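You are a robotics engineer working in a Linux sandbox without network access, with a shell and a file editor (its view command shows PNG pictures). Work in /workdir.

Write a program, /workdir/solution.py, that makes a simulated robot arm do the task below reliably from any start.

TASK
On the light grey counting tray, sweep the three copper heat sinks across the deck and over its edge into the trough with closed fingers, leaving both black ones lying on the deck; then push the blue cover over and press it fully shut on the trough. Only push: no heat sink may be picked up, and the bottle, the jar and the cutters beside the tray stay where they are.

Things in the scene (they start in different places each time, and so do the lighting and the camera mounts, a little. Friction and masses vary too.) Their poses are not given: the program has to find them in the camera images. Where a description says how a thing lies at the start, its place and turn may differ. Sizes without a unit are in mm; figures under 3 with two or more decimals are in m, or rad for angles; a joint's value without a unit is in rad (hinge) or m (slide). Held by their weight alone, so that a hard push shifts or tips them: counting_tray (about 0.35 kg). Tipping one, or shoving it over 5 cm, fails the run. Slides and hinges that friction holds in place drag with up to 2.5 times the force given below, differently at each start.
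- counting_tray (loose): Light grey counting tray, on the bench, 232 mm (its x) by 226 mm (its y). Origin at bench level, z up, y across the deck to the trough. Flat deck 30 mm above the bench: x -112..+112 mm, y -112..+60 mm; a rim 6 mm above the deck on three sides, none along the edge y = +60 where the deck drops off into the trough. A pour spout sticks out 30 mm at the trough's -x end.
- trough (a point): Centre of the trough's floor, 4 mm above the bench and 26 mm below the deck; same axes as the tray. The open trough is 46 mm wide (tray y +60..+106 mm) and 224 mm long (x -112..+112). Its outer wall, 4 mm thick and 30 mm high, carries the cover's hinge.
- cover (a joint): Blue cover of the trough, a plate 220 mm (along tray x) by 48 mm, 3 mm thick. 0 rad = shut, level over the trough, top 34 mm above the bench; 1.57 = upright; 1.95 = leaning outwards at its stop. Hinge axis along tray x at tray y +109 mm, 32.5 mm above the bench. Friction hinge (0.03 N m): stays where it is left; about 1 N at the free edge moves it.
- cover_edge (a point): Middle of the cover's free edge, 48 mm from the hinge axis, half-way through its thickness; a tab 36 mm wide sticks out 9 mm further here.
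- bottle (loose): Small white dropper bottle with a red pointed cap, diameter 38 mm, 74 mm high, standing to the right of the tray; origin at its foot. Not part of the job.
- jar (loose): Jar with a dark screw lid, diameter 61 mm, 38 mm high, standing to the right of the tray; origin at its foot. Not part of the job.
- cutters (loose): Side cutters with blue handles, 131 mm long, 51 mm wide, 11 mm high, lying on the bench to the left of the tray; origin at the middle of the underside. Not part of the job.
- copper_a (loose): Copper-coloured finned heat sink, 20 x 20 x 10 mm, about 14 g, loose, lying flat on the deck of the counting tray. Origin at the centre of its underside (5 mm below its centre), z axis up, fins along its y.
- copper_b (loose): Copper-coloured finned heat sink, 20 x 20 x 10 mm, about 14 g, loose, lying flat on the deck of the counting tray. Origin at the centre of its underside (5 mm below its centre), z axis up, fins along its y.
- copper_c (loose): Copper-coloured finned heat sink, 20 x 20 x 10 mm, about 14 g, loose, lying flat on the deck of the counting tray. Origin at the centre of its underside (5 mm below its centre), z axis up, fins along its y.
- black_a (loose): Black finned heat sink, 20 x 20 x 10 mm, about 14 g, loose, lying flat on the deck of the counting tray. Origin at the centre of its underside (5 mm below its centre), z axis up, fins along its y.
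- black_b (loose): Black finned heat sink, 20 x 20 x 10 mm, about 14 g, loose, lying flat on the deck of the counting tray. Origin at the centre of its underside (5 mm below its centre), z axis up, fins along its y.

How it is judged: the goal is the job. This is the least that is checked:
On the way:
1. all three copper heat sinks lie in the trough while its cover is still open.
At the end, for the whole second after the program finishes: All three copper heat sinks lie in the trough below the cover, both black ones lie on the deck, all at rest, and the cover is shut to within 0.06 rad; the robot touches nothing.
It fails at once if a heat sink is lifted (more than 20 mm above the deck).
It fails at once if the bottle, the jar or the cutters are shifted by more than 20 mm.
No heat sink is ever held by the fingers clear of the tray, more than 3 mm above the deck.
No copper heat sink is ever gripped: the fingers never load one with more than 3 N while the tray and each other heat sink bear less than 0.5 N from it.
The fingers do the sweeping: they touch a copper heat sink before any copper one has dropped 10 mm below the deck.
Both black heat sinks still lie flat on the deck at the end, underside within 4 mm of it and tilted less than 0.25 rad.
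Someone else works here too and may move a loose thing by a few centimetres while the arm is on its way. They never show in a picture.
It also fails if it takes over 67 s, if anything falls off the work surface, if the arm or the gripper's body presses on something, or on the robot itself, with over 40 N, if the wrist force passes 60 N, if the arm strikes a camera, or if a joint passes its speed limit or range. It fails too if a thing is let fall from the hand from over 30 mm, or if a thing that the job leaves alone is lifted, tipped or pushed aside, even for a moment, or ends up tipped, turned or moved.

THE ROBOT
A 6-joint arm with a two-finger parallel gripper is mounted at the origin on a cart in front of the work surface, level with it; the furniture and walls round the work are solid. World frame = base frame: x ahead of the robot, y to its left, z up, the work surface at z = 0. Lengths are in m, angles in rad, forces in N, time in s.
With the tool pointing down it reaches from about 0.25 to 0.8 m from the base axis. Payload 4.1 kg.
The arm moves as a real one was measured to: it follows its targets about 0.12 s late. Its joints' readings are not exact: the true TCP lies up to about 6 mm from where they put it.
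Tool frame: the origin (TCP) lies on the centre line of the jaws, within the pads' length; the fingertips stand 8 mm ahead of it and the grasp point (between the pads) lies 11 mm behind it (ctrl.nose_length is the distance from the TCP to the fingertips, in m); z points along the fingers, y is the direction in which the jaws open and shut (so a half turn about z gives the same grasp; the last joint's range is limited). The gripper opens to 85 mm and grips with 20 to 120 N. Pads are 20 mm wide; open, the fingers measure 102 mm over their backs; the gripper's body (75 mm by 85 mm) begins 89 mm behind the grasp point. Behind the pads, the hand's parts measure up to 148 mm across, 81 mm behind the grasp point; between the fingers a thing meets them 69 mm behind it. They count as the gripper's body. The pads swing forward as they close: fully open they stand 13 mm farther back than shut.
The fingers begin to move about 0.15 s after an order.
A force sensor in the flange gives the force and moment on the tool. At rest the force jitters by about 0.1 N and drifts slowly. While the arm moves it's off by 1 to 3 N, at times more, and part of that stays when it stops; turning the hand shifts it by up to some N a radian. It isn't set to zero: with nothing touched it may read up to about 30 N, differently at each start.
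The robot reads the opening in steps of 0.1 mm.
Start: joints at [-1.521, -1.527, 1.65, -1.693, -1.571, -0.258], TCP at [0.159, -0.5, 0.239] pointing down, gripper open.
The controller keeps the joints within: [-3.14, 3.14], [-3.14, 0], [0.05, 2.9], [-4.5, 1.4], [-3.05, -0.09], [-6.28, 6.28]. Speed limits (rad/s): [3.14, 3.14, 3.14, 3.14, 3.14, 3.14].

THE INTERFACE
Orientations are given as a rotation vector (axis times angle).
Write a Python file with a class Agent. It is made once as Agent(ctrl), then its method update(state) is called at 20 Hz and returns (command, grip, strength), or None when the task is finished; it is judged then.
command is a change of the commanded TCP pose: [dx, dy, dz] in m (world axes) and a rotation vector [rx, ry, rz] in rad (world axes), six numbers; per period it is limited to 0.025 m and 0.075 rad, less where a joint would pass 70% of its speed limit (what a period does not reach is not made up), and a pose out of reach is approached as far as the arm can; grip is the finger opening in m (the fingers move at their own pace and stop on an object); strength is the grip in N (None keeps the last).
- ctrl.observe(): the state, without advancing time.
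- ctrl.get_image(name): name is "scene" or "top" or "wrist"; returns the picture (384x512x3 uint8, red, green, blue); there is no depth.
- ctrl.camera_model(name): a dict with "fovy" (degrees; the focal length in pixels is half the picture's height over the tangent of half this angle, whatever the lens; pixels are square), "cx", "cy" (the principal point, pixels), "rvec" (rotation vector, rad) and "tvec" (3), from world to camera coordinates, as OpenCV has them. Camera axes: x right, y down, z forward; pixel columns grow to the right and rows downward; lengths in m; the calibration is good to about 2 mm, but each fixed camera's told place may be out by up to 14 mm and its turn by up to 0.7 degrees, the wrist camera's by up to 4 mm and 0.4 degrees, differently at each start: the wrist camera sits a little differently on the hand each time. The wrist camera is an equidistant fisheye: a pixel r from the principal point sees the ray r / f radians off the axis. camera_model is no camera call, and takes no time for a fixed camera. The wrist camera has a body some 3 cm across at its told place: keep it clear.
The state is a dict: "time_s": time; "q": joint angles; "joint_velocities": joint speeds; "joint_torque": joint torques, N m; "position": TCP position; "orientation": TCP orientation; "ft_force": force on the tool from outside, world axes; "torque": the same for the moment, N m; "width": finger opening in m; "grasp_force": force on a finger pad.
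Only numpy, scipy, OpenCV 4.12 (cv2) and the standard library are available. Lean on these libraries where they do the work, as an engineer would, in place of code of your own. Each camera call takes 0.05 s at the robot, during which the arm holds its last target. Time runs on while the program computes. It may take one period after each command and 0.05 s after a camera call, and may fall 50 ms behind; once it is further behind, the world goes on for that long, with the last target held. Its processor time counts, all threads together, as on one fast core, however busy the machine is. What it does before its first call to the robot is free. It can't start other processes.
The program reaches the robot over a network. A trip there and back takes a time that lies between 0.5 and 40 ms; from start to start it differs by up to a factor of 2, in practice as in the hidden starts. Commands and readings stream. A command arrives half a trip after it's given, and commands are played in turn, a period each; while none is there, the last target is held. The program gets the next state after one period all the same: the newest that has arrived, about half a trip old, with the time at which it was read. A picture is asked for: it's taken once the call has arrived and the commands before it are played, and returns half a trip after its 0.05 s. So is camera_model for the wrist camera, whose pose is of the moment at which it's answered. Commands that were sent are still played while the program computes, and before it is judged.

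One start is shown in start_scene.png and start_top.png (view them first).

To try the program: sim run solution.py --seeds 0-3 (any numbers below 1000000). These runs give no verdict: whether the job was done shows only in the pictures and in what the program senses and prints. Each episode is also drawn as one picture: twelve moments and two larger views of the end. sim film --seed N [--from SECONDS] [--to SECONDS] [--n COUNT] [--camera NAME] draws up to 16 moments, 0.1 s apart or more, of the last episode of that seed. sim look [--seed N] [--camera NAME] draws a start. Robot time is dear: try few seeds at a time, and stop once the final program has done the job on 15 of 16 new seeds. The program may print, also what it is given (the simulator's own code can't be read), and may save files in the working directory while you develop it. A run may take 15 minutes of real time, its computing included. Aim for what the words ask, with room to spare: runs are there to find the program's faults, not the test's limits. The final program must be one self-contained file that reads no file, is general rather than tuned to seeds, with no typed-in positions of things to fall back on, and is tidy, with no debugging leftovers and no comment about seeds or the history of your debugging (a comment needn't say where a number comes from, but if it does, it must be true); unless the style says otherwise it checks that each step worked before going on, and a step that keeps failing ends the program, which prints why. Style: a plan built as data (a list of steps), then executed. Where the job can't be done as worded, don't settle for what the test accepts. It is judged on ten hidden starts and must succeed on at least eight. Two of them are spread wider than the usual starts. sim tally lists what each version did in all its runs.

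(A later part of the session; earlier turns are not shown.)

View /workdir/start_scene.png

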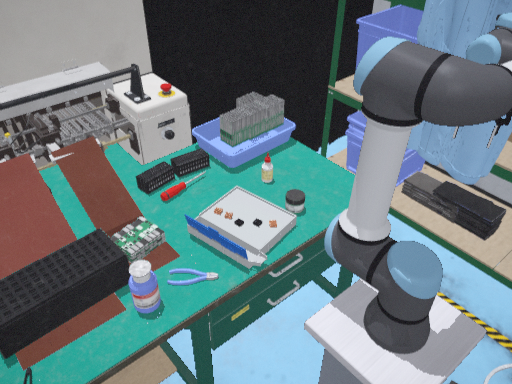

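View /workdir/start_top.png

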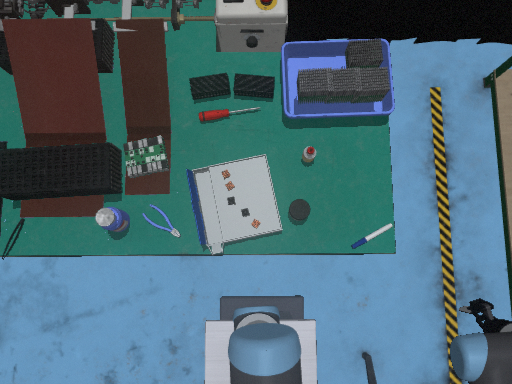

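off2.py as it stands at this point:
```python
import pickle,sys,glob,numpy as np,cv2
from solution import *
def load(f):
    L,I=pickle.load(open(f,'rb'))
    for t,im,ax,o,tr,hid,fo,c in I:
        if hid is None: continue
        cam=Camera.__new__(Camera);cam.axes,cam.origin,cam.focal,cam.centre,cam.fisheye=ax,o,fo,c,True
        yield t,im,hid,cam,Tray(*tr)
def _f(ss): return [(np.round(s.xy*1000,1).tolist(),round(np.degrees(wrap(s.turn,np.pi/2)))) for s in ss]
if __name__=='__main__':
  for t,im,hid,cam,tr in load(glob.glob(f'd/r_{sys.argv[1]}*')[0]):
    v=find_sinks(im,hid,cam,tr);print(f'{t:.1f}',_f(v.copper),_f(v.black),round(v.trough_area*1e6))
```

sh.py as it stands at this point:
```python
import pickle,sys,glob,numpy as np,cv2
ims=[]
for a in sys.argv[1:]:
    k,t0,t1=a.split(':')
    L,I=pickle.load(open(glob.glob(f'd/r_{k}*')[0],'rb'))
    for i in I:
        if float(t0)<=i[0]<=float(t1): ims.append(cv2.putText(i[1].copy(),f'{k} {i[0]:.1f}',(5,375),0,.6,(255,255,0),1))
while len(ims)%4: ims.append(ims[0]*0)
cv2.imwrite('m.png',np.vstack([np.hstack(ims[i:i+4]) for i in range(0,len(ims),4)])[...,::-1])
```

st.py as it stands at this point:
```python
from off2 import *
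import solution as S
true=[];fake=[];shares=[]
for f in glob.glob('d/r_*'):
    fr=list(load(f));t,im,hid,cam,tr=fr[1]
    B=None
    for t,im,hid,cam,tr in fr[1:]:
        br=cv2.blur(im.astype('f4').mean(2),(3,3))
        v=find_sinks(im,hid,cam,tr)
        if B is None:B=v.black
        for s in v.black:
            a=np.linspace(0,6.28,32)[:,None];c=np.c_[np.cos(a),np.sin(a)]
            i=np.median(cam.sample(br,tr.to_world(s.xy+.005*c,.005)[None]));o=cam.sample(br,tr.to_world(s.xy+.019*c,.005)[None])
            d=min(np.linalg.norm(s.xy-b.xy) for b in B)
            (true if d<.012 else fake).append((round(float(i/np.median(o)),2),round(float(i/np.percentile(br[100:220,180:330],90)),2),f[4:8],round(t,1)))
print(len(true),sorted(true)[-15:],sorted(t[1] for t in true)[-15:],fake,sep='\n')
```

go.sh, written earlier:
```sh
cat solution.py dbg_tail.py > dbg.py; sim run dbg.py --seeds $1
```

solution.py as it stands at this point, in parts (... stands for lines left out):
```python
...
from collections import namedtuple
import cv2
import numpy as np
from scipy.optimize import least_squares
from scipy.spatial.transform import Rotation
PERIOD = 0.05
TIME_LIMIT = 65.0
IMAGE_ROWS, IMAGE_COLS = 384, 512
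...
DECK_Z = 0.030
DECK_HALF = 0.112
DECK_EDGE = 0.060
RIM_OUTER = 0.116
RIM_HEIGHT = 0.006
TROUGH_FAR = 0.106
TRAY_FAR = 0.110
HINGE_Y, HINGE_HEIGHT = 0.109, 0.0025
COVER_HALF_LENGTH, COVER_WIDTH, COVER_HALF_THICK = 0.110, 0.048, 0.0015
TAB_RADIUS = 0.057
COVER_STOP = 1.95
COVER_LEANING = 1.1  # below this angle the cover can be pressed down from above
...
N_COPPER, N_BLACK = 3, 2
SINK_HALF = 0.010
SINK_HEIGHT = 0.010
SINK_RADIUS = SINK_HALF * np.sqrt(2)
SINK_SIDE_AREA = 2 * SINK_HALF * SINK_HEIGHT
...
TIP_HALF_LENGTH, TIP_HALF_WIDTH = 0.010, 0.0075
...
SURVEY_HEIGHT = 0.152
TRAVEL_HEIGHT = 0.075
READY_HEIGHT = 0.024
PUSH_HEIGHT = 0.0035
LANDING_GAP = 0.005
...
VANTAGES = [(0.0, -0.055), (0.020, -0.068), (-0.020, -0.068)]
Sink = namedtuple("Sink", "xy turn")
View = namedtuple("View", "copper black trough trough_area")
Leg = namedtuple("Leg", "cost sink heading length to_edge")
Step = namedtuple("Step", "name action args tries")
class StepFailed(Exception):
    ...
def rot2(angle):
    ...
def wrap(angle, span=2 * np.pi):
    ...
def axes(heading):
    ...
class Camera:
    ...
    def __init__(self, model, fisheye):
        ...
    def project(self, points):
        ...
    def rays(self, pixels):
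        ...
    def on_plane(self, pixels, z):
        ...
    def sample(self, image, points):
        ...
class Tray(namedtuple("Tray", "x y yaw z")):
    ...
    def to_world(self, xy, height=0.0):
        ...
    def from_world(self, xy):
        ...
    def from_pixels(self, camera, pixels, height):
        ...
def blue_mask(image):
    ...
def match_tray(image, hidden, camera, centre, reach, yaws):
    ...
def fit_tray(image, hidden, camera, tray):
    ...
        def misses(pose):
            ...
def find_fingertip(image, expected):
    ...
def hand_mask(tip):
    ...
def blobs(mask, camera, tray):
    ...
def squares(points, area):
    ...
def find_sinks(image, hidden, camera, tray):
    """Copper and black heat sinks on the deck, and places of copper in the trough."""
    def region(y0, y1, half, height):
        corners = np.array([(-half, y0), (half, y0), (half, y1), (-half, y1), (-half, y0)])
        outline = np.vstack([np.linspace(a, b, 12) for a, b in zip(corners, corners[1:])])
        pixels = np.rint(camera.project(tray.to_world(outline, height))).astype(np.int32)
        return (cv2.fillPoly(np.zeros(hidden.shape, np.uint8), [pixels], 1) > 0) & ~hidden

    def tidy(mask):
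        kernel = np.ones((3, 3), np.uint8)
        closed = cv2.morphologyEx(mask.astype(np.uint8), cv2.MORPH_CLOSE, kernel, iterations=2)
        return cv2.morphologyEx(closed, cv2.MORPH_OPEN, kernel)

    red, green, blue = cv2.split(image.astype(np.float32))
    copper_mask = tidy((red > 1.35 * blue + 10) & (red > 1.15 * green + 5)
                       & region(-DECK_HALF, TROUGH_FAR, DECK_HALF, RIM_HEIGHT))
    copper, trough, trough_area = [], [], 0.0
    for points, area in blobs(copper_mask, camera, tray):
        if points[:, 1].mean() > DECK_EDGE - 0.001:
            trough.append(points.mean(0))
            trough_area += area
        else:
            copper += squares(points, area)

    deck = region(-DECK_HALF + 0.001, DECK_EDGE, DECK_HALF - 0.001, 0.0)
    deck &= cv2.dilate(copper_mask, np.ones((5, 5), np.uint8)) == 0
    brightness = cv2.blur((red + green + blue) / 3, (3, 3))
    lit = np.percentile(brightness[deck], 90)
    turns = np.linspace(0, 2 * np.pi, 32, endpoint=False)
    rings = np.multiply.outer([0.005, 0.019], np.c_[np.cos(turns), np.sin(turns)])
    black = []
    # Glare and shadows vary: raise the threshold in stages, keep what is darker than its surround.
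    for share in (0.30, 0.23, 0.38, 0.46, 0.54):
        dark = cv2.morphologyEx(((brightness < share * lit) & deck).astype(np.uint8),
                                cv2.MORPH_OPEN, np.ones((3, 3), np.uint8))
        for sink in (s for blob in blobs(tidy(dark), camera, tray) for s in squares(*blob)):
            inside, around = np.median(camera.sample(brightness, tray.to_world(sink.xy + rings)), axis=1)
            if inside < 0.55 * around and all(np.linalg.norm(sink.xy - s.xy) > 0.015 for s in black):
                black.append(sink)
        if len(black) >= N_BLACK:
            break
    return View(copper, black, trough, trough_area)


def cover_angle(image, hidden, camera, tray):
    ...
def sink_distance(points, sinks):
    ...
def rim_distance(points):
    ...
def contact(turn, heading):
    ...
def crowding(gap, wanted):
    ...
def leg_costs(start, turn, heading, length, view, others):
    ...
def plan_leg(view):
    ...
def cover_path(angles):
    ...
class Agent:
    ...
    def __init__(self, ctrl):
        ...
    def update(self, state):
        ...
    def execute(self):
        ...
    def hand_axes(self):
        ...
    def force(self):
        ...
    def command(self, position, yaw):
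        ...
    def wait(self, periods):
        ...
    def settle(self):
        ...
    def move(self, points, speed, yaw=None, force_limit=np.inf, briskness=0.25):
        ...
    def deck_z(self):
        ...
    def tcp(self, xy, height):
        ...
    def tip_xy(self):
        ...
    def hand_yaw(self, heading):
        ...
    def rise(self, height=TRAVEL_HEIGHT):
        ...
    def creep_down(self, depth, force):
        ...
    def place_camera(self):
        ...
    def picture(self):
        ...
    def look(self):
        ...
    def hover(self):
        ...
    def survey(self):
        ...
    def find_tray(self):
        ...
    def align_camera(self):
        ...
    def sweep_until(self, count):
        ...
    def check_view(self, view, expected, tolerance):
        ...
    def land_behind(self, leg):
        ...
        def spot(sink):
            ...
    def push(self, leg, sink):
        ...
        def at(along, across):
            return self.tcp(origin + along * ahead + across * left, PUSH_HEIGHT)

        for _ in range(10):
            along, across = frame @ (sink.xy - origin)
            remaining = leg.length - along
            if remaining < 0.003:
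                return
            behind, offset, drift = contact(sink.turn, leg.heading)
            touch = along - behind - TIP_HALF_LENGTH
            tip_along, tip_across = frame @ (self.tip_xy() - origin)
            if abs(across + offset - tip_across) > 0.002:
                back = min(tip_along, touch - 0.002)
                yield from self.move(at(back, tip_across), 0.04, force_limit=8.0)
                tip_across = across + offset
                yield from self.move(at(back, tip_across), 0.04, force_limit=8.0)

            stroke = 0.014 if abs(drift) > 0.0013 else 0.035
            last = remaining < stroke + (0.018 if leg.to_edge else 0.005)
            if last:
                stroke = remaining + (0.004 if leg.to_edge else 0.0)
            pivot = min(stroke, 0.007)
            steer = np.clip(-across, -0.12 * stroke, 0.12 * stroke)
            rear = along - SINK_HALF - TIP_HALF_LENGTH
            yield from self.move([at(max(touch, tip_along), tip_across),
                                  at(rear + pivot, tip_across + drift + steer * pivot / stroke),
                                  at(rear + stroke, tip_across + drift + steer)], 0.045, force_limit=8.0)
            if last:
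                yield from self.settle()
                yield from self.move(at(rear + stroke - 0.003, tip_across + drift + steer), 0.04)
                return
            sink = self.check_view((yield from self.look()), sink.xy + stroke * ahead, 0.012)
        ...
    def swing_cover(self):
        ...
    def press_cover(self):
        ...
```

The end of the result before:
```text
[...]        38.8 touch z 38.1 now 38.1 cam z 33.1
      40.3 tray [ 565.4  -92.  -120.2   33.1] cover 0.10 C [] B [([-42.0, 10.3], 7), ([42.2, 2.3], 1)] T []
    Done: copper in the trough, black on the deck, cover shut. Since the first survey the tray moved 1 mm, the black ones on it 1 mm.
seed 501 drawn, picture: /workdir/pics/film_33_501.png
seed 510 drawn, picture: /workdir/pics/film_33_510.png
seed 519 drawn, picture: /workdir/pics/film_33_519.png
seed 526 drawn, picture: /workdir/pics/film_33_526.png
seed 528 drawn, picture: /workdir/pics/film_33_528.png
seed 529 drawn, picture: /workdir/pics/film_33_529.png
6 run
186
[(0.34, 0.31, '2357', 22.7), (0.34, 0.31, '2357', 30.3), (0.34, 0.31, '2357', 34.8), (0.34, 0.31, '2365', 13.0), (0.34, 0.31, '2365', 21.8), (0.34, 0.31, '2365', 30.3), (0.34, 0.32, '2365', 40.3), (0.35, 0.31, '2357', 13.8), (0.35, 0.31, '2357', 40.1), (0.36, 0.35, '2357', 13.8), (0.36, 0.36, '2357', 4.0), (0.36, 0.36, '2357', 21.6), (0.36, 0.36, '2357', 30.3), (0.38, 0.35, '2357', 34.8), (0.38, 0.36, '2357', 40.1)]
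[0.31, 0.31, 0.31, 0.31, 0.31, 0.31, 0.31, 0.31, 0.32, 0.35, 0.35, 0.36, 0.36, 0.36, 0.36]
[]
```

```bash
cd /workdir; sed -n '20,70p;345,700p' solution.py; python3 -m pyflakes solution.py 2>&1 | head -3
```

```text

# Tray and cover
DECK_Z = 0.030
DECK_HALF = 0.112
DECK_EDGE = 0.060
RIM_OUTER = 0.116
RIM_HEIGHT = 0.006
TROUGH_FAR = 0.106
TRAY_FAR = 0.110
HINGE_Y, HINGE_HEIGHT = 0.109, 0.0025
COVER_HALF_LENGTH, COVER_WIDTH, COVER_HALF_THICK = 0.110, 0.048, 0.0015
TAB_RADIUS = 0.057
COVER_STOP = 1.95
COVER_LEANING = 1.1  # below this angle the cover can be pressed down from above

# Heat sinks
N_COPPER, N_BLACK = 3, 2
SINK_HALF = 0.010
SINK_HEIGHT = 0.010
SINK_RADIUS = SINK_HALF * np.sqrt(2)
SINK_SIDE_AREA = 2 * SINK_HALF * SINK_HEIGHT

# Closed fingertips: half sizes along and across the pushing direction (tool x)
TIP_HALF_LENGTH, TIP_HALF_WIDTH = 0.010, 0.0075

# Fingertip heights above the deck, and gaps
SURVEY_HEIGHT = 0.152
TRAVEL_HEIGHT = 0.075
READY_HEIGHT = 0.024
PUSH_HEIGHT = 0.0035
LANDING_GAP = 0.005

# Tray points over which the fingers hover for a survey; each failure moves on to the next
VANTAGES = [(0.0, -0.055), (0.020, -0.068), (-0.020, -0.068)]

Sink = namedtuple("Sink", "xy turn")
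View = namedtuple("View", "copper black trough trough_area")
Leg = namedtuple("Leg", "cost sink heading length to_edge")
Step = namedtuple("Step", "name action args tries")


class StepFailed(Exception):
    """A step did not have the effect that it should."""


def rot2(angle):
    c, s = np.cos(angle), np.sin(angle)
    return np.array([[c, -s], [s, c]])


def wrap(angle, span=2 * np.pi):
    """Cost of a gap: none if as wide as wanted, steep as it closes."""
    return (np.maximum(wanted - gap, 0) / 0.004) ** 2 + np.maximum(0.002 - gap, 0) / 0.0003


def leg_costs(start, turn, heading, length, view, others):
    """Costs of straight pushes (arrays); infinite where there is no room for them."""
    ahead, left = axes(heading)
    behind, offset, _ = contact(turn, heading)
    skew = np.abs(wrap(turn - heading, np.pi / 2))
    # A heat sink met corner-on may be taken from either side: leave room for both.
    corner_on = skew > np.radians(42)
    half_width = TIP_HALF_WIDTH + corner_on * np.abs(offset)
    offset = np.where(corner_on, 0.0, offset)
    tip = start - (behind + LANDING_GAP + TIP_HALF_LENGTH)[:, None] * ahead + offset[:, None] * left
    along, across = np.meshgrid(np.linspace(-1, 1, 5), np.linspace(-1, 1, 3))
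    footprint = (tip[:, None] + TIP_HALF_LENGTH * along.reshape(-1, 1) * ahead[:, None]
                 + across.reshape(-1, 1) * (half_width[:, None] * left)[:, None])
    landing = np.minimum(sink_distance(footprint, view.black + others), rim_distance(footprint)).min(1)
    path = start[:, None] + np.linspace(0.005, length, 16, axis=1)[..., None] * ahead[:, None]
    to_black = sink_distance(path, view.black).min(1)
    cost = (1.5 + 5 * length + crowding(landing, 0.007)
            + crowding(to_black - SINK_RADIUS, 0.010)
            + crowding(sink_distance(path, others).min(1) - SINK_RADIUS, 0.005)
            + crowding(rim_distance(path).min(1) - SINK_RADIUS, 0.006)
            + 0.6 * skew)
    return np.where((landing > 0.002) & (to_black > SINK_HALF), cost, np.inf)


def plan_leg(view):
    """First push of the cheapest route of up to three pushes into the trough."""
    exits = np.radians(np.arange(-40, 41, 5))
    shifts = np.array([(h, d) for h in np.radians(np.arange(-120, 121, 15))
                       for d in (0.015, 0.025, 0.035, 0.050, 0.070)])
    best = Leg(np.inf, None, 0.0, 0.0, False)
    for sink in view.copper:
        others = [s for s in view.copper if s is not sink]
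        xy, turn, spent, first = sink.xy[None], np.array([sink.turn]), np.zeros(1), None
        for _ in range(3):
            i, heading = np.repeat(np.arange(len(xy)), len(exits)), np.tile(exits, len(xy))
            length = (DECK_EDGE + SINK_HALF - xy[i, 1]) / np.cos(heading)
            cost = spent[i] + leg_costs(xy[i], turn[i], heading, length, view, others) + np.abs(heading)
            drop_x = xy[i, 0] - length * np.sin(heading)
            for place in view.trough:
                cost += 0.4 * crowding(np.abs(drop_x - place[0]) - 2 * SINK_HALF, 0.010)
            k = np.argmin(cost)
            if cost[k] < best.cost:
                push = (heading[k], length[k], True) if first is None else (*first[i[k]], False)
                best = Leg(cost[k], sink, *push)

            i, shift = np.repeat(np.arange(len(xy)), len(shifts)), np.tile(shifts, (len(xy), 1))
            cost = spent[i] + 1.5 + leg_costs(xy[i], turn[i], *shift.T, view, others)
            end = xy[i] + shift[:, 1:] * axes(shift[:, 0])[0]
            cost[end[:, 1] > DECK_EDGE - SINK_RADIUS] = np.inf
            keep = np.argsort(cost)[:50]
            keep = keep[cost[keep] + 1.5 < best.cost]
            if not len(keep):
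                break
            first = shift[keep] if first is None else first[i[keep]]
            xy, turn, spent = end[keep], shift[keep, 0], cost[keep]
    if best.sink is None:
        raise StepFailed("no copper heat sink has a free way to the trough")
    return best


def cover_path(angles):
    """Fingertip (y, height) that holds the cover at each angle, pushing at its tab.

    Past upright the tab's end leans on the fingers' side; below upright their
    lower edge bears on the cover and slides towards the hinge as it comes down,
    so that friction presses the tray onto the bench instead of dragging it.
    """
    radius = np.interp(angles, [0, np.pi / 2, COVER_STOP], [0.038, 0.049, 0.050])
    reach = np.where(angles > np.pi / 2, TAB_RADIUS, radius)
    y = HINGE_Y - reach * np.cos(angles) + COVER_HALF_THICK * np.sin(angles) + TIP_HALF_LENGTH
    return np.c_[y, HINGE_HEIGHT + radius * np.sin(angles) + COVER_HALF_THICK * np.cos(angles)]


# ------------------------------------------------------------------- robot

class Agent:
    """Executes the plan. Methods that move are generators of one command per period."""

    def __init__(self, ctrl):
        self.ctrl = ctrl
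        self.state = ctrl.observe()
        self.target = np.array(self.state["position"], float)
        hand = self.hand_axes()
        self.yaw = np.arctan2(hand[1, 0], hand[0, 0])
        self.wrist = Camera(ctrl.camera_model("wrist"), fisheye=True)
        self.mount_axes = hand.T @ self.wrist.axes
        self.mount_origin = hand.T @ (self.wrist.origin - self.target)
        self.hidden = None
        self.tray = None
        self.view = None
        self.cover = None
        self.first_survey = None
        self.felt_deck_z = None
        self.failures = 0
        self.plan = [
            Step("find the tray", self.find_tray, (), 3),
            Step("align the wrist camera on the closed fingers", self.align_camera, (), 3),
            *[Step(f"sweep copper heat sink {n}", self.sweep_until, (n,), 4)
              for n in range(1, N_COPPER + 1)],
            Step("swing the cover over", self.swing_cover, (), 2),
            Step("press the cover shut", self.press_cover, (), 3),
        ]
        self.commands = self.execute()

    def update(self, state):
        self.state = state
        if state["time_s"] > TIME_LIMIT:
            print("Stopped: out of time.")
            return None
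        command = next(self.commands, None)
        return None if command is None else (command, 0.0, 20.0)

    def execute(self):
        for step in self.plan:
            for attempt in range(1, step.tries + 1):
                try:
                    yield from step.action(*step.args)
                    break
                except StepFailed as reason:
                    print(f"{step.name}: try {attempt} failed: {reason}")
                    self.failures += 1
                    self.view = None
                    yield from self.rise()
            else:
                print(f"Stopped: could not {step.name}.")
                return
        tray, black = self.first_survey
        tray_shift = np.hypot(self.tray.x - tray.x, self.tray.y - tray.y)
        black_shift = max(min(np.linalg.norm(a.xy - b.xy) for b in black) for a in self.view.black)
        print("Done: copper in the trough, black on the deck, cover shut. Since the first survey the "
              f"tray moved {1000 * tray_shift:.0f} mm, the black ones on it {1000 * black_shift:.0f} mm.")

    # Motion

    def hand_axes(self):
        return Rotation.from_rotvec(self.state["orientation"]).as_matrix()

    def force(self):
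        return np.array(self.state["ft_force"], float)

    def command(self, position, yaw):
        change = np.r_[position - self.target, 0.0, 0.0, yaw - self.yaw]
        self.target, self.yaw = np.array(position), yaw
        return change

    def wait(self, periods):
        for _ in range(periods):
            yield np.zeros(6)

    def settle(self):
        for _ in range(20):
            yield np.zeros(6)
            if np.linalg.norm(self.state["position"] - self.target) < 0.0003:
                return
        self.target = np.array(self.state["position"], float)

    def move(self, points, speed, yaw=None, force_limit=np.inf, briskness=0.25):
        """Ease through TCP points at a mean speed; fail if the force changes too much.

        `briskness` bounds length / duration ** 2, which keeps short moves gentle.
        """
        points = np.vstack([self.target, points])
        run = np.r_[0, np.cumsum(np.linalg.norm(np.diff(points, axis=0), axis=1))]
        start_yaw, turn = self.yaw, 0.0 if yaw is None else yaw - self.yaw
        duration = max(run[-1] / speed, abs(turn) / 0.9, np.sqrt(run[-1] / briskness), PERIOD)
        periods, rest = int(np.ceil(duration / PERIOD)), self.force()
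        for share in (1 - np.cos(np.pi * np.arange(1, periods + 1) / periods)) / 2:
            if np.linalg.norm(self.force() - rest) > force_limit:
                raise StepFailed("the fingers met something on their way")
            position = np.array([np.interp(share * run[-1], run, c) for c in points.T])
            yield self.command(position, start_yaw + share * turn)

    def deck_z(self):
        return self.tray.z if self.felt_deck_z is None else self.felt_deck_z

    def tcp(self, xy, height):
        """TCP position that puts the fingertips at a tray point and height."""
        return np.r_[self.tray.to_world(xy)[:2], self.deck_z() + height + self.ctrl.nose_length]

    def tip_xy(self):
        return self.tray.from_world(self.target[:2])

    def hand_yaw(self, heading):
        return wrap(self.tray.yaw) + np.pi / 2 + heading

    def rise(self, height=TRAVEL_HEIGHT):
        if self.tray is not None and self.target[2] < self.tcp((0, 0), height)[2]:
            yield from self.move(self.tcp(self.tip_xy(), height), 0.15)
        yield np.zeros(6)

    def creep_down(self, depth, force):
        """Creep down until the force builds up; return the fingertips' z there, or None."""
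        yield from self.settle()
        yield from self.wait(2)
        rest, floor = self.force()[2], self.target[2] - depth
        while self.target[2] > floor:
            yield self.command(self.target - (0, 0, 0.00025), self.yaw)
            if self.force()[2] - rest > force:
                touch_z = self.state["position"][2]
                yield self.command(np.r_[self.target[:2], touch_z + 0.0005], self.yaw)
                return touch_z - self.ctrl.nose_length
        return None

    # Looking

    def place_camera(self):
        hand = self.hand_axes()
        self.wrist.axes = hand @ self.mount_axes
        self.wrist.origin = self.state["position"] + hand @ self.mount_origin

    def picture(self):
        yield from self.settle()
        self.place_camera()
        return self.ctrl.get_image("wrist")

    def look(self):
        image = yield from self.picture()
        return find_sinks(image, self.hidden, self.wrist, self.tray)

    def hover(self):
        vantage = VANTAGES[self.failures % len(VANTAGES)]
        yield from self.move(self.tcp(vantage, SURVEY_HEIGHT), 0.22, self.hand_yaw(0.0))

    def survey(self):
        """From above, measure the tray, the cover and every heat sink."""
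        for _ in range(3):
            yield from self.hover()
            image = yield from self.picture()
            before = np.array(self.tray[:2])
            rough = match_tray(image, self.hidden, self.wrist, before, 0.08,
                               self.tray.yaw + np.radians(np.arange(-24, 25, 3)))
            if np.linalg.norm(rough[:2] - before) < 0.018:
                break
            self.tray = rough
        self.tray = fit_tray(image, self.hidden, self.wrist, rough)
        self.cover = cover_angle(image, self.hidden, self.wrist, self.tray)
        self.view = find_sinks(image, self.hidden, self.wrist, self.tray)
        if len(self.view.black) != N_BLACK:
            raise StepFailed(f"{len(self.view.black)} black heat sinks seen on the deck")
        self.first_survey = self.first_survey or (self.tray, self.view.black)

    # Steps

    def find_tray(self):
        """Locate the tray from above; its trough lies towards the robot's left."""
        yield np.zeros(6)
        camera = Camera(self.ctrl.camera_model("top"), fisheye=False)
        image = self.ctrl.get_image("top")
        self.tray = match_tray(image, np.zeros(image.shape[:2], bool), camera,
                               camera.on_plane(camera.centre, DECK_Z), 0.30,
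                               np.radians(np.arange(-44, 45, 4)))

    def align_camera(self):
        """Shift the camera's mount so that the fingertips project where they are seen."""
        yield from self.hover()
        image = yield from self.picture()
        if self.state["width"] > 0.002:
            raise StepFailed("the fingers are not closed")
        hand = self.hand_axes()
        tip = self.state["position"] + hand @ (TIP_HALF_LENGTH, 0, self.ctrl.nose_length)
        pixel = find_fingertip(image, self.wrist.project(tip))
        ray = self.wrist.rays(pixel)
        sight = tip - self.wrist.origin
        self.mount_origin += hand.T @ (sight - ray * (sight @ ray) / (ray @ ray))
        self.hidden = hand_mask(pixel)

    def sweep_until(self, count):
        """Push until `count` copper heat sinks have left the deck for the trough."""
        if self.view is None:
            yield from self.survey()
        for _ in range(5):
            if len(self.view.copper) <= N_COPPER - count:
                break
            leg = plan_leg(self.view)
            sink = yield from self.land_behind(leg)
            yield from self.push(leg, sink)
            yield from self.rise(READY_HEIGHT)
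            yield from self.survey()
        if len(self.view.copper) > N_COPPER - count:
            raise StepFailed(f"{len(self.view.copper)} copper heat sinks still lie on the deck")
        if self.view.trough_area < 0.7 * count * SINK_SIDE_AREA:
            raise StepFailed("too little copper is seen in the trough")

    def check_view(self, view, expected, tolerance):
        """The pushed heat sink in a close view; fails if things are not where they were."""
        sink = min(view.copper, key=lambda s: np.linalg.norm(s.xy - expected), default=None)
        if sink is None or np.linalg.norm(sink.xy - expected) > tolerance:
            raise StepFailed("the copper heat sink is not where it should be")
        known = np.array([s.xy for s in self.view.copper + self.view.black])
        for other in view.copper + view.black:
            if other is not sink and np.linalg.norm(known - other.xy, axis=1).min() > 0.012:
                raise StepFailed("a heat sink has moved")
        return sink

    def land_behind(self, leg):
        """Bring the fingertips down behind the heat sink, just clear of the deck."""
        ahead, left = axes(leg.heading)

        def spot(sink):
            behind, offset, _ = contact(sink.turn, leg.heading)
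            return sink.xy - (behind + LANDING_GAP + TIP_HALF_LENGTH) * ahead + offset * left

        yield from self.move(self.tcp(spot(leg.sink), READY_HEIGHT), 0.18, self.hand_yaw(leg.heading), 20.0)
        sink = self.check_view((yield from self.look()), leg.sink.xy, 0.008)
        # The camera cannot see under the fingers, so they feel their way past a heat sink's height.
        if self.felt_deck_z is None:
            yield from self.move(self.tcp(spot(sink), SINK_HEIGHT + 0.004), 0.04)
            felt = yield from self.creep_down(0.021, 3.0)
            if felt is None or felt - self.tray.z > 0.006:
                raise StepFailed("the fingers did not feel the deck at its height")
            self.felt_deck_z = felt
        else:
            yield from self.move(self.tcp(spot(sink), SINK_HEIGHT + 0.0015), 0.04)
            if (yield from self.creep_down(0.004, 3.0)) is not None:
                raise StepFailed("the fingers came down on something")
        yield from self.move(self.tcp(spot(sink), PUSH_HEIGHT), 0.03)
        return self.check_view((yield from self.look()), sink.xy, 0.005)

    def push(self, leg, sink):
        """Push in short strokes, and centre the fingers on the heat sink between them."""
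        ahead, left = axes(leg.heading)
        frame = np.array([ahead, left])
        origin = sink.xy

        def at(along, across):
            return self.tcp(origin + along * ahead + across * left, PUSH_HEIGHT)

        for _ in range(10):
            along, across = frame @ (sink.xy - origin)
            remaining = leg.length - along
            if remaining < 0.003:
                return
            behind, offset, drift = contact(sink.turn, leg.heading)
            touch = along - behind - TIP_HALF_LENGTH
            tip_along, tip_across = frame @ (self.tip_xy() - origin)
            if abs(across + offset - tip_across) > 0.002:
                back = min(tip_along, touch - 0.002)
                yield from self.move(at(back, tip_across), 0.04, force_limit=8.0)
                tip_across = across + offset
                yield from self.move(at(back, tip_across), 0.04, force_limit=8.0)

            stroke = 0.014 if abs(drift) > 0.0013 else 0.035
            last = remaining < stroke + (0.018 if leg.to_edge else 0.005)
            if last:
                stroke = remaining + (0.004 if leg.to_edge else 0.0)
            pivot = min(stroke, 0.007)
            steer = np.clip(-across, -0.12 * stroke, 0.12 * stroke)
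            rear = along - SINK_HALF - TIP_HALF_LENGTH
            yield from self.move([at(max(touch, tip_along), tip_across),
                                  at(rear + pivot, tip_across + drift + steer * pivot / stroke),
                                  at(rear + stroke, tip_across + drift + steer)], 0.045, force_limit=8.0)
            if last:
```

```bash
cd /workdir; sim run solution.py --seeds 1000-1015 | tee final.txt | grep -v -e printed -e drawn
```

```text
seed 1000: ran (39.81 s)
  peaks (forces smoothed over 0.04 s; joint_speed as a share of its limit): {'wrist_N': 12.15, 'joint_speed': 0.24}
    Done: copper in the trough, black on the deck, cover shut. Since the first survey the tray moved 1 mm, the black ones on it 0 mm.
seed 1001: ran (39.33 s, 0.11 s of it while the program computed)
  peaks (forces smoothed over 0.04 s; joint_speed as a share of its limit): {'wrist_N': 10.1, 'joint_speed': 0.27}
    Done: copper in the trough, black on the deck, cover shut. Since the first survey the tray moved 0 mm, the black ones on it 0 mm.
seed 1002: ran (39.58 s)
  peaks (forces smoothed over 0.04 s; joint_speed as a share of its limit): {'wrist_N': 12.34, 'joint_speed': 0.26}
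    Done: copper in the trough, black on the deck, cover shut. Since the first survey the tray moved 0 mm, the black ones on it 0 mm.
seed 1003: ran (24.73 s, 0.05 s of it while the program computed)
  peaks (forces smoothed over 0.04 s; joint_speed as a share of its limit): {'wrist_N': 7.03, 'joint_speed': 0.28}
    sweep copper heat sink 1: try 1 failed: a heat sink has moved
    sweep copper heat sink 1: try 2 failed: a heat sink has moved
    sweep copper heat sink 1: try 3 failed: a heat sink has moved
    sweep copper heat sink 1: try 4 failed: a heat sink has moved
    Stopped: could not sweep copper heat sink 1.
seed 1004: ran (39.32 s)
  peaks (forces smoothed over 0.04 s; joint_speed as a share of its limit): {'wrist_N': 9.82, 'joint_speed': 0.25}
    Done: copper in the trough, black on the deck, cover shut. Since the first survey the tray moved 0 mm, the black ones on it 0 mm.
seed 1005: ran (42.1 s, 0.05 s of it while the program computed)
  peaks (forces smoothed over 0.04 s; joint_speed as a share of its limit): {'wrist_N': 13.87, 'joint_speed': 0.27}
    Done: copper in the trough, black on the deck, cover shut. Since the first survey the tray moved 0 mm, the black ones on it 0 mm.
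seed 1006: ran (38.62 s, 0.1 s of it while the program computed)
  peaks (forces smoothed over 0.04 s; joint_speed as a share of its limit): {'wrist_N': 9.8, 'joint_speed': 0.25}
    Done: copper in the trough, black on the deck, cover shut. Since the first survey the tray moved 2 mm, the black ones on it 0 mm.
seed 1007: ran (41.35 s, 0.12 s of it while the program computed)
  peaks (forces smoothed over 0.04 s; joint_speed as a share of its limit): {'wrist_N': 11.42, 'joint_speed': 0.25}
    Done: copper in the trough, black on the deck, cover shut. Since the first survey the tray moved 1 mm, the black ones on it 0 mm.
seed 1008: ran (39.64 s, 0.07 s of it while the program computed)
  peaks (forces smoothed over 0.04 s; joint_speed as a share of its limit): {'wrist_N': 12.29, 'joint_speed': 0.24}
    Done: copper in the trough, black on the deck, cover shut. Since the first survey the tray moved 1 mm, the black ones on it 0 mm.
seed 1009: ran (26.06 s)
  peaks (forces smoothed over 0.04 s; joint_speed as a share of its limit): {'wrist_N': 6.22, 'joint_speed': 0.26}
    sweep copper heat sink 1: try 1 failed: a heat sink has moved
    sweep copper heat sink 1: try 2 failed: a heat sink has moved
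    sweep copper heat sink 1: try 3 failed: a heat sink has moved
    sweep copper heat sink 1: try 4 failed: a heat sink has moved
    Stopped: could not sweep copper heat sink 1.
seed 1010: ran (39.83 s)
  peaks (forces smoothed over 0.04 s; joint_speed as a share of its limit): {'wrist_N': 11.05, 'joint_speed': 0.27}
    Done: copper in the trough, black on the deck, cover shut. Since the first survey the tray moved 0 mm, the black ones on it 0 mm.
seed 1011: ran (40.98 s)
  peaks (forces smoothed over 0.04 s; joint_speed as a share of its limit): {'wrist_N': 12.27, 'joint_speed': 0.26}
    Done: copper in the trough, black on the deck, cover shut. Since the first survey the tray moved 1 mm, the black ones on it 0 mm.
seed 1012: ran (40.24 s, 0.05 s of it while the program computed)
  peaks (forces smoothed over 0.04 s; joint_speed as a share of its limit): {'wrist_N': 11.29, 'joint_speed': 0.26}
    Done: copper in the trough, black on the deck, cover shut. Since the first survey the tray moved 0 mm, the black ones on it 0 mm.
seed 1013: ran (40.0 s)
  peaks (forces smoothed over 0.04 s; joint_speed as a share of its limit): {'wrist_N': 10.55, 'joint_speed': 0.24}
    Done: copper in the trough, black on the deck, cover shut. Since the first survey the tray moved 0 mm, the black ones on it 1 mm.
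seed 1014: ran (40.68 s, 0.1 s of it while the program computed)
  peaks (forces smoothed over 0.04 s; joint_speed as a share of its limit): {'wrist_N': 10.09, 'joint_speed': 0.29}
    Done: copper in the trough, black on the deck, cover shut. Since the first survey the tray moved 0 mm, the black ones on it 0 mm.
seed 1015: ran (46.66 s)
  peaks (forces smoothed over 0.04 s; joint_speed as a share of its limit): {'wrist_N': 7.97, 'joint_speed': 0.26}
    sweep copper heat sink 2: try 1 failed: a heat sink has moved
    Done: copper in the trough, black on the deck, cover shut. Since the first survey the tray moved 0 mm, the black ones on it 1 mm.
16 run
```

```bash
cd /workdir; sh go.sh 1003,1009 | tee o.txt | cut -c1-230
```

```text
seed 1003: ran (24.68 s)
  peaks (forces smoothed over 0.04 s; joint_speed as a share of its limit): {'wrist_N': 7.72, 'joint_speed': 0.28}
  printed:
    id 2718_2468799
      top [519. -87.  70.  30.]
      3.7 tray [515.5 -97.5  84.6  32.4] cover 1.75 C [([1.5, 5.0], -1), ([-38.8, -5.9], 17), ([85.5, -5.2], 1)] B [([-80.3, -4.2], -44), ([41.5, -18.1], -21)] T []
       leg cost 1.8 [([1.5, 5.0], -1)] h 0 len 65 True
         4.7 look [([2.4, 5.6], 0)] rel ahead 25.8 left -0.9 skew 0 nb 2
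       8.0 touch z 34.0 now 33.9 cam z 32.4
         8.2 look [([2.5, 5.5], 0)] rel ahead 24.9 left -0.1 skew 0 nb 2
         9.4 look [([2.5, 40.6], 0)] rel ahead 20.1 left -0.2 skew 0 nb 2
    sweep copper heat sink 1: try 1 failed: a heat sink has moved
      10.9 tray [515.3 -97.7  84.3  32.4] cover 1.75 C [([1.0, 40.8], 0), ([-38.8, -5.3], 19), ([86.2, -5.2], 1)] B [([-80.5, -3.8], -42), ([41.4, -17.8], -21)] T []
       leg cost 1.6 [([1.0, 40.8], 0)] h 0 len 29 True
         12.1 look [([2.7, 40.1], 0)] rel ahead 24.3 left -1.7 skew 0 nb 2
         13.8 look [([2.7, 40.2], 0)] rel ahead 25.2 left -0.1 skew 0 nb 2
    sweep copper heat sink 1: try 2 failed: a heat sink has moved
      15.4 tray [515.1 -97.3  84.2  32. ] cover 1.70 C [([1.3, 40.1], 0), ([-38.4, -5.7], 18), ([85.4, -5.8], 2)] B [([-80.7, -4.5], -43), ([41.7, -18.4], -21)] T []
       leg cost 1.6 [([1.3, 40.1], 0)] h 0 len 30 True
         16.6 look [([2.8, 39.7], 0)] rel ahead 24.6 left -1.6 skew 0 nb 2
         18.3 look [([2.8, 39.7], 1)] rel ahead 25.0 left -0.0 skew 1 nb 2
    sweep copper heat sink 1: try 3 failed: a heat sink has moved
      19.9 tray [515.3 -97.6  85.4  32.3] cover 1.75 C [([1.4, 40.4], 0), ([-38.7, -5.5], 18), ([85.8, -5.3], 2)] B [([-80.2, -4.1], 44), ([41.4, -18.2], -21)] T []
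       leg cost 1.6 [([1.4, 40.4], 0)] h 0 len 30 True
         21.0 look [([2.7, 39.7], 0)] rel ahead 24.3 left -1.3 skew 0 nb 2
         22.7 look [([2.7, 40.2], 0)] rel ahead 25.5 left -0.1 skew 0 nb 2
    sweep copper heat sink 1: try 4 failed: a heat sink has moved
    Stopped: could not sweep copper heat sink 1.
seed 1009: ran (26.06 s)
  peaks (forces smoothed over 0.04 s; joint_speed as a share of its limit): {'wrist_N': 6.22, 'joint_speed': 0.26}
  printed:
    id 2719_2468697
      top [521. -72. -70.  30.]
      3.5 tray [ 522.2  -65.5 -109.6   31.9] cover 1.80 C [([-80.9, -12.1], 38), ([43.0, -20.5], 11), ([-44.8, -44.3], 11)] B [([79.0, -27.0], 41), ([1.0, -35.5], -7)] T []
       leg cost 2.1 [([43.0, -20.5], 11)] h 0 len 90 True
         4.5 look [([42.7, -19.6], 11)] rel ahead 27.6 left 0.3 skew 11 nb 2
       7.7 touch z 34.3 now 34.2 cam z 31.9
         8.0 look [([42.7, -19.4], 11)] rel ahead 26.9 left -0.0 skew 11 nb 2
         9.1 look [([44.1, 14.1], 0)] rel ahead 18.5 left -2.7 skew 0 nb 1
         10.5 look [([42.6, 48.7], 0)] rel ahead 19.6 left 0.2 skew 0 nb 1
    sweep copper heat sink 1: try 1 failed: a heat sink has moved
      12.1 tray [ 522.   -65.5 -110.    31.9] cover 1.80 C [([42.0, 46.9], 0), ([-80.9, -12.2], 37), ([-44.7, -44.3], 11)] B [([78.9, -26.8], 42), ([1.1, -35.7], -6)] T []
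       leg cost 1.6 [([42.0, 46.9], 0)] h 0 len 23 True
         13.2 look [([42.6, 47.9], 0)] rel ahead 26.0 left -0.6 skew 0 nb 0
         15.0 look [([42.7, 47.8], 0)] rel ahead 24.9 left -0.1 skew -0 nb 1
    sweep copper heat sink 1: try 2 failed: a heat sink has moved
      16.6 tray [ 521.9  -65.6 -109.    31.8] cover 1.80 C [([42.9, 47.1], 0), ([-80.8, -12.0], 38), ([-44.6, -44.3], 11)] B [([78.9, -26.8], 41), ([1.4, -35.5], -7)] T []
       leg cost 1.6 [([42.9, 47.1], 0)] h 0 len 23 True
         17.8 look [([42.7, 47.7], 0)] rel ahead 25.6 left 0.2 skew 0 nb 0
         19.6 look [([42.8, 47.9], 0)] rel ahead 25.3 left -0.1 skew 0 nb 1
    sweep copper heat sink 1: try 3 failed: a heat sink has moved
      21.2 tray [ 522.1  -65.6 -111.3   32. ] cover 1.80 C [([42.5, 46.9], 0), ([-81.0, -12.3], 37), ([-44.9, -44.4], 10)] B [([78.9, -26.8], 43), ([1.2, -35.3], 0)] T []
       leg cost 1.6 [([42.5, 46.9], 0)] h 0 len 23 True
         22.3 look [([42.3, 47.9], 0)] rel ahead 26.0 left 0.2 skew 0 nb 0
         24.1 look [([42.7, 48.2], 0)] rel ahead 25.3 left -0.4 skew 0 nb 1
    sweep copper heat sink 1: try 4 failed: a heat sink has moved
    Stopped: could not sweep copper heat sink 1.
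seed 1003 drawn, picture: /workdir/pics/film_51_1003.png
seed 1009 drawn, picture: /workdir/pics/film_51_1009.png
2 run
```

```bash
cd /workdir; python3 off2.py 2718 | sed -n 4,7p;python3 off2.py 2719 | sed -n 5,8p; python3 sh.py 2718:9:14 2719:10:15.5
```

View /workdir/m.png

```text
9.4 [([2.5, 40.6], 0), ([88.0, -5.7], 4)] [([-79.6, -4.6], -42), ([45.4, 1.4], -4)] 0
10.9 [([0.8, 40.5], 0), ([-39.1, -5.5], 19), ([86.0, -5.5], 1)] [([-80.8, -4.0], -42), ([41.1, -18.1], -21)] 0
12.1 [([2.7, 40.1], 0), ([87.9, -5.4], 3), ([-37.1, -5.7], 18)] [([-79.6, -4.3], -41), ([44.1, -16.6], -19)] 0
13.8 [([2.7, 40.2], 0), ([-37.2, -5.2], 18), ([88.2, -5.4], 3)] [([-79.5, -4.3], -42), ([47.0, -3.8], -6)] 0
10.5 [([42.6, 48.7], 0), ([-81.2, -11.8], 37)] [([61.7, 30.4], 0)] 0
12.1 [([41.9, 46.8], 0), ([-81.1, -12.2], 37), ([-44.8, -44.4], 11)] [([78.7, -26.9], 42), ([0.9, -35.7], -6)] 0
13.2 [([42.6, 47.9], 0), ([-81.0, -11.8], 38)] [] 0
15.0 [([42.7, 47.8], 0), ([-81.1, -11.8], 37)] [([61.9, 23.0], 7)] 0
```

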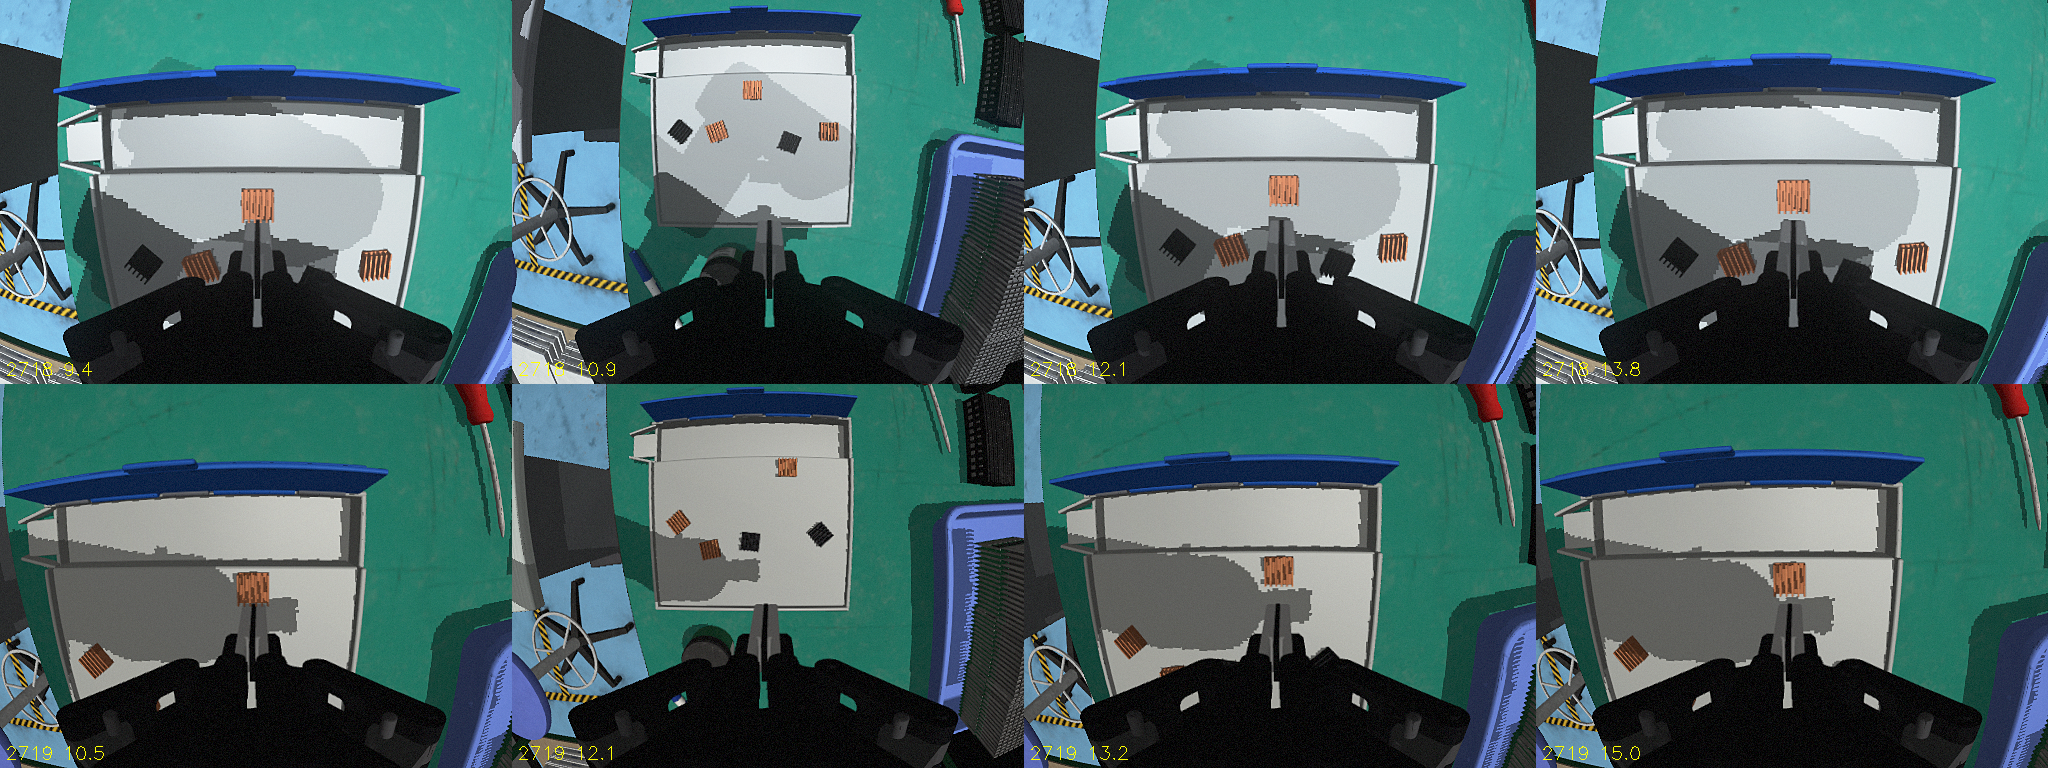

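```bash
cd /workdir; python3 - <<'E'
s=open('solution.py').read()
def rep(a,b):
    global s
    assert s.count(a)==1,a
    s=s.replace(a,b)
rep("""        dark = cv2.morphologyEx(((brightness < share * lit) & deck).astype(np.uint8),
                                cv2.MORPH_OPEN, np.ones((3, 3), np.uint8))
        for sink in (s for blob in blobs(tidy(dark), camera, tray) for s in squares(*blob)):
""","""        dark = tidy(cv2.morphologyEx(((brightness < share * lit) & deck).astype(np.uint8),
                                     cv2.MORPH_OPEN, np.ones((3, 3), np.uint8)))
        labels = cv2.connectedComponents(dark)[1]
        dark[np.isin(labels, labels[by_hand])] = 0  # cut off by the hand: may be its shadow
        for sink in (s for blob in blobs(dark, camera, tray) for s in squares(*blob)):
""")
rep("    black = []\n","    by_hand = cv2.dilate(hidden.astype(np.uint8), np.ones((5, 5), np.uint8)) > 0\n    black = []\n")
a=s.index("    def check_view");b=s.index("    def land_behind")
s=s[:a]+'''    def track(self, leg, expected, tolerance):
        """Look for the pushed heat sink; fail if it is astray or another has come into its way."""
        view = yield from self.look()
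        sink = min(view.copper, key=lambda s: np.linalg.norm(s.xy - expected), default=None)
        if sink is None or np.linalg.norm(sink.xy - expected) > tolerance:
            raise StepFailed("the copper heat sink is not where it should be")
        known = np.array([s.xy for s in self.view.copper + self.view.black] + self.checked_spots)
        for other in view.copper + view.black:
            along, across = np.array(axes(leg.heading)) @ (other.xy - self.tip_xy())
            in_way = other is not sink and along > 0 and abs(across) < 2 * SINK_RADIUS + 0.008
            if in_way and np.linalg.norm(known - other.xy, axis=1).min() > 0.012:
                self.checked_spots.append(other.xy)  # the next survey settles what lies there
                raise StepFailed("something has come into the way")
        return sink

'''+s[b:]
rep("self.check_view((yield from self.look()), leg.sink.xy, 0.008)","yield from self.track(leg, leg.sink.xy, 0.008)")
rep("return self.check_view((yield from self.look()), sink.xy, 0.005)","return (yield from self.track(leg, sink.xy, 0.005))")
rep("self.check_view((yield from self.look()), sink.xy + stroke * ahead, 0.012)","yield from self.track(leg, sink.xy + stroke * ahead, 0.012)")
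rep("        self.failures = 0\n","        self.checked_spots = []\n        self.failures = 0\n")
open('solution.py','w').write(s)
E
python3 st.py | tail -1
cat > sv.py <<'E'
from off2 import *
import time
n=bad=0;T=0
for f in glob.glob('d/r_*'):
    for t,im,hid,cam,tr in load(f):
        if cam.origin[2]>.35:
            tr=fit_tray(im,hid,cam,match_tray(im,hid,cam,np.array(tr[:2]),.08,tr.yaw+np.radians(np.arange(-24,25,3))))
            t0=time.process_time();v=find_sinks(im,hid,cam,tr);T=max(T,time.process_time()-t0);n+=1;bad+=len(v.black)!=2
print(n,bad,T)
E
python3 sv.py; sim run solution.py --seeds 1003,1009,1015 | grep -v -e printed -e drawn
```

```text
[(0.17, 0.16, '2329', 12.6), (0.12, 0.11, '2329', 13.6), (0.17, 0.16, '2329', 19.9), (0.15, 0.12, '2329', 21.0), (0.18, 0.11, '2329', 22.8), (0.16, 0.09, '2329', 23.5), (0.12, 0.06, '2329', 24.8), (0.17, 0.16, '2329', 28.6), (0.17, 0.16, '2329', 33.1), (0.17, 0.16, '2329', 38.5)]
47 0 0.047378185999999545
seed 1003: ran (37.58 s, 0.06 s of it while the program computed)
  peaks (forces smoothed over 0.04 s; joint_speed as a share of its limit): {'wrist_N': 11.0, 'joint_speed': 0.28}
    Done: copper in the trough, black on the deck, cover shut. Since the first survey the tray moved 0 mm, the black ones on it 0 mm.
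seed 1009: ran (40.55 s)
  peaks (forces smoothed over 0.04 s; joint_speed as a share of its limit): {'wrist_N': 12.01, 'joint_speed': 0.26}
    Done: copper in the trough, black on the deck, cover shut. Since the first survey the tray moved 0 mm, the black ones on it 0 mm.
seed 1015: ran (41.68 s)
  peaks (forces smoothed over 0.04 s; joint_speed as a share of its limit): {'wrist_N': 10.41, 'joint_speed': 0.26}
    Done: copper in the trough, black on the deck, cover shut. Since the first survey the tray moved 0 mm, the black ones on it 0 mm.
3 run
```

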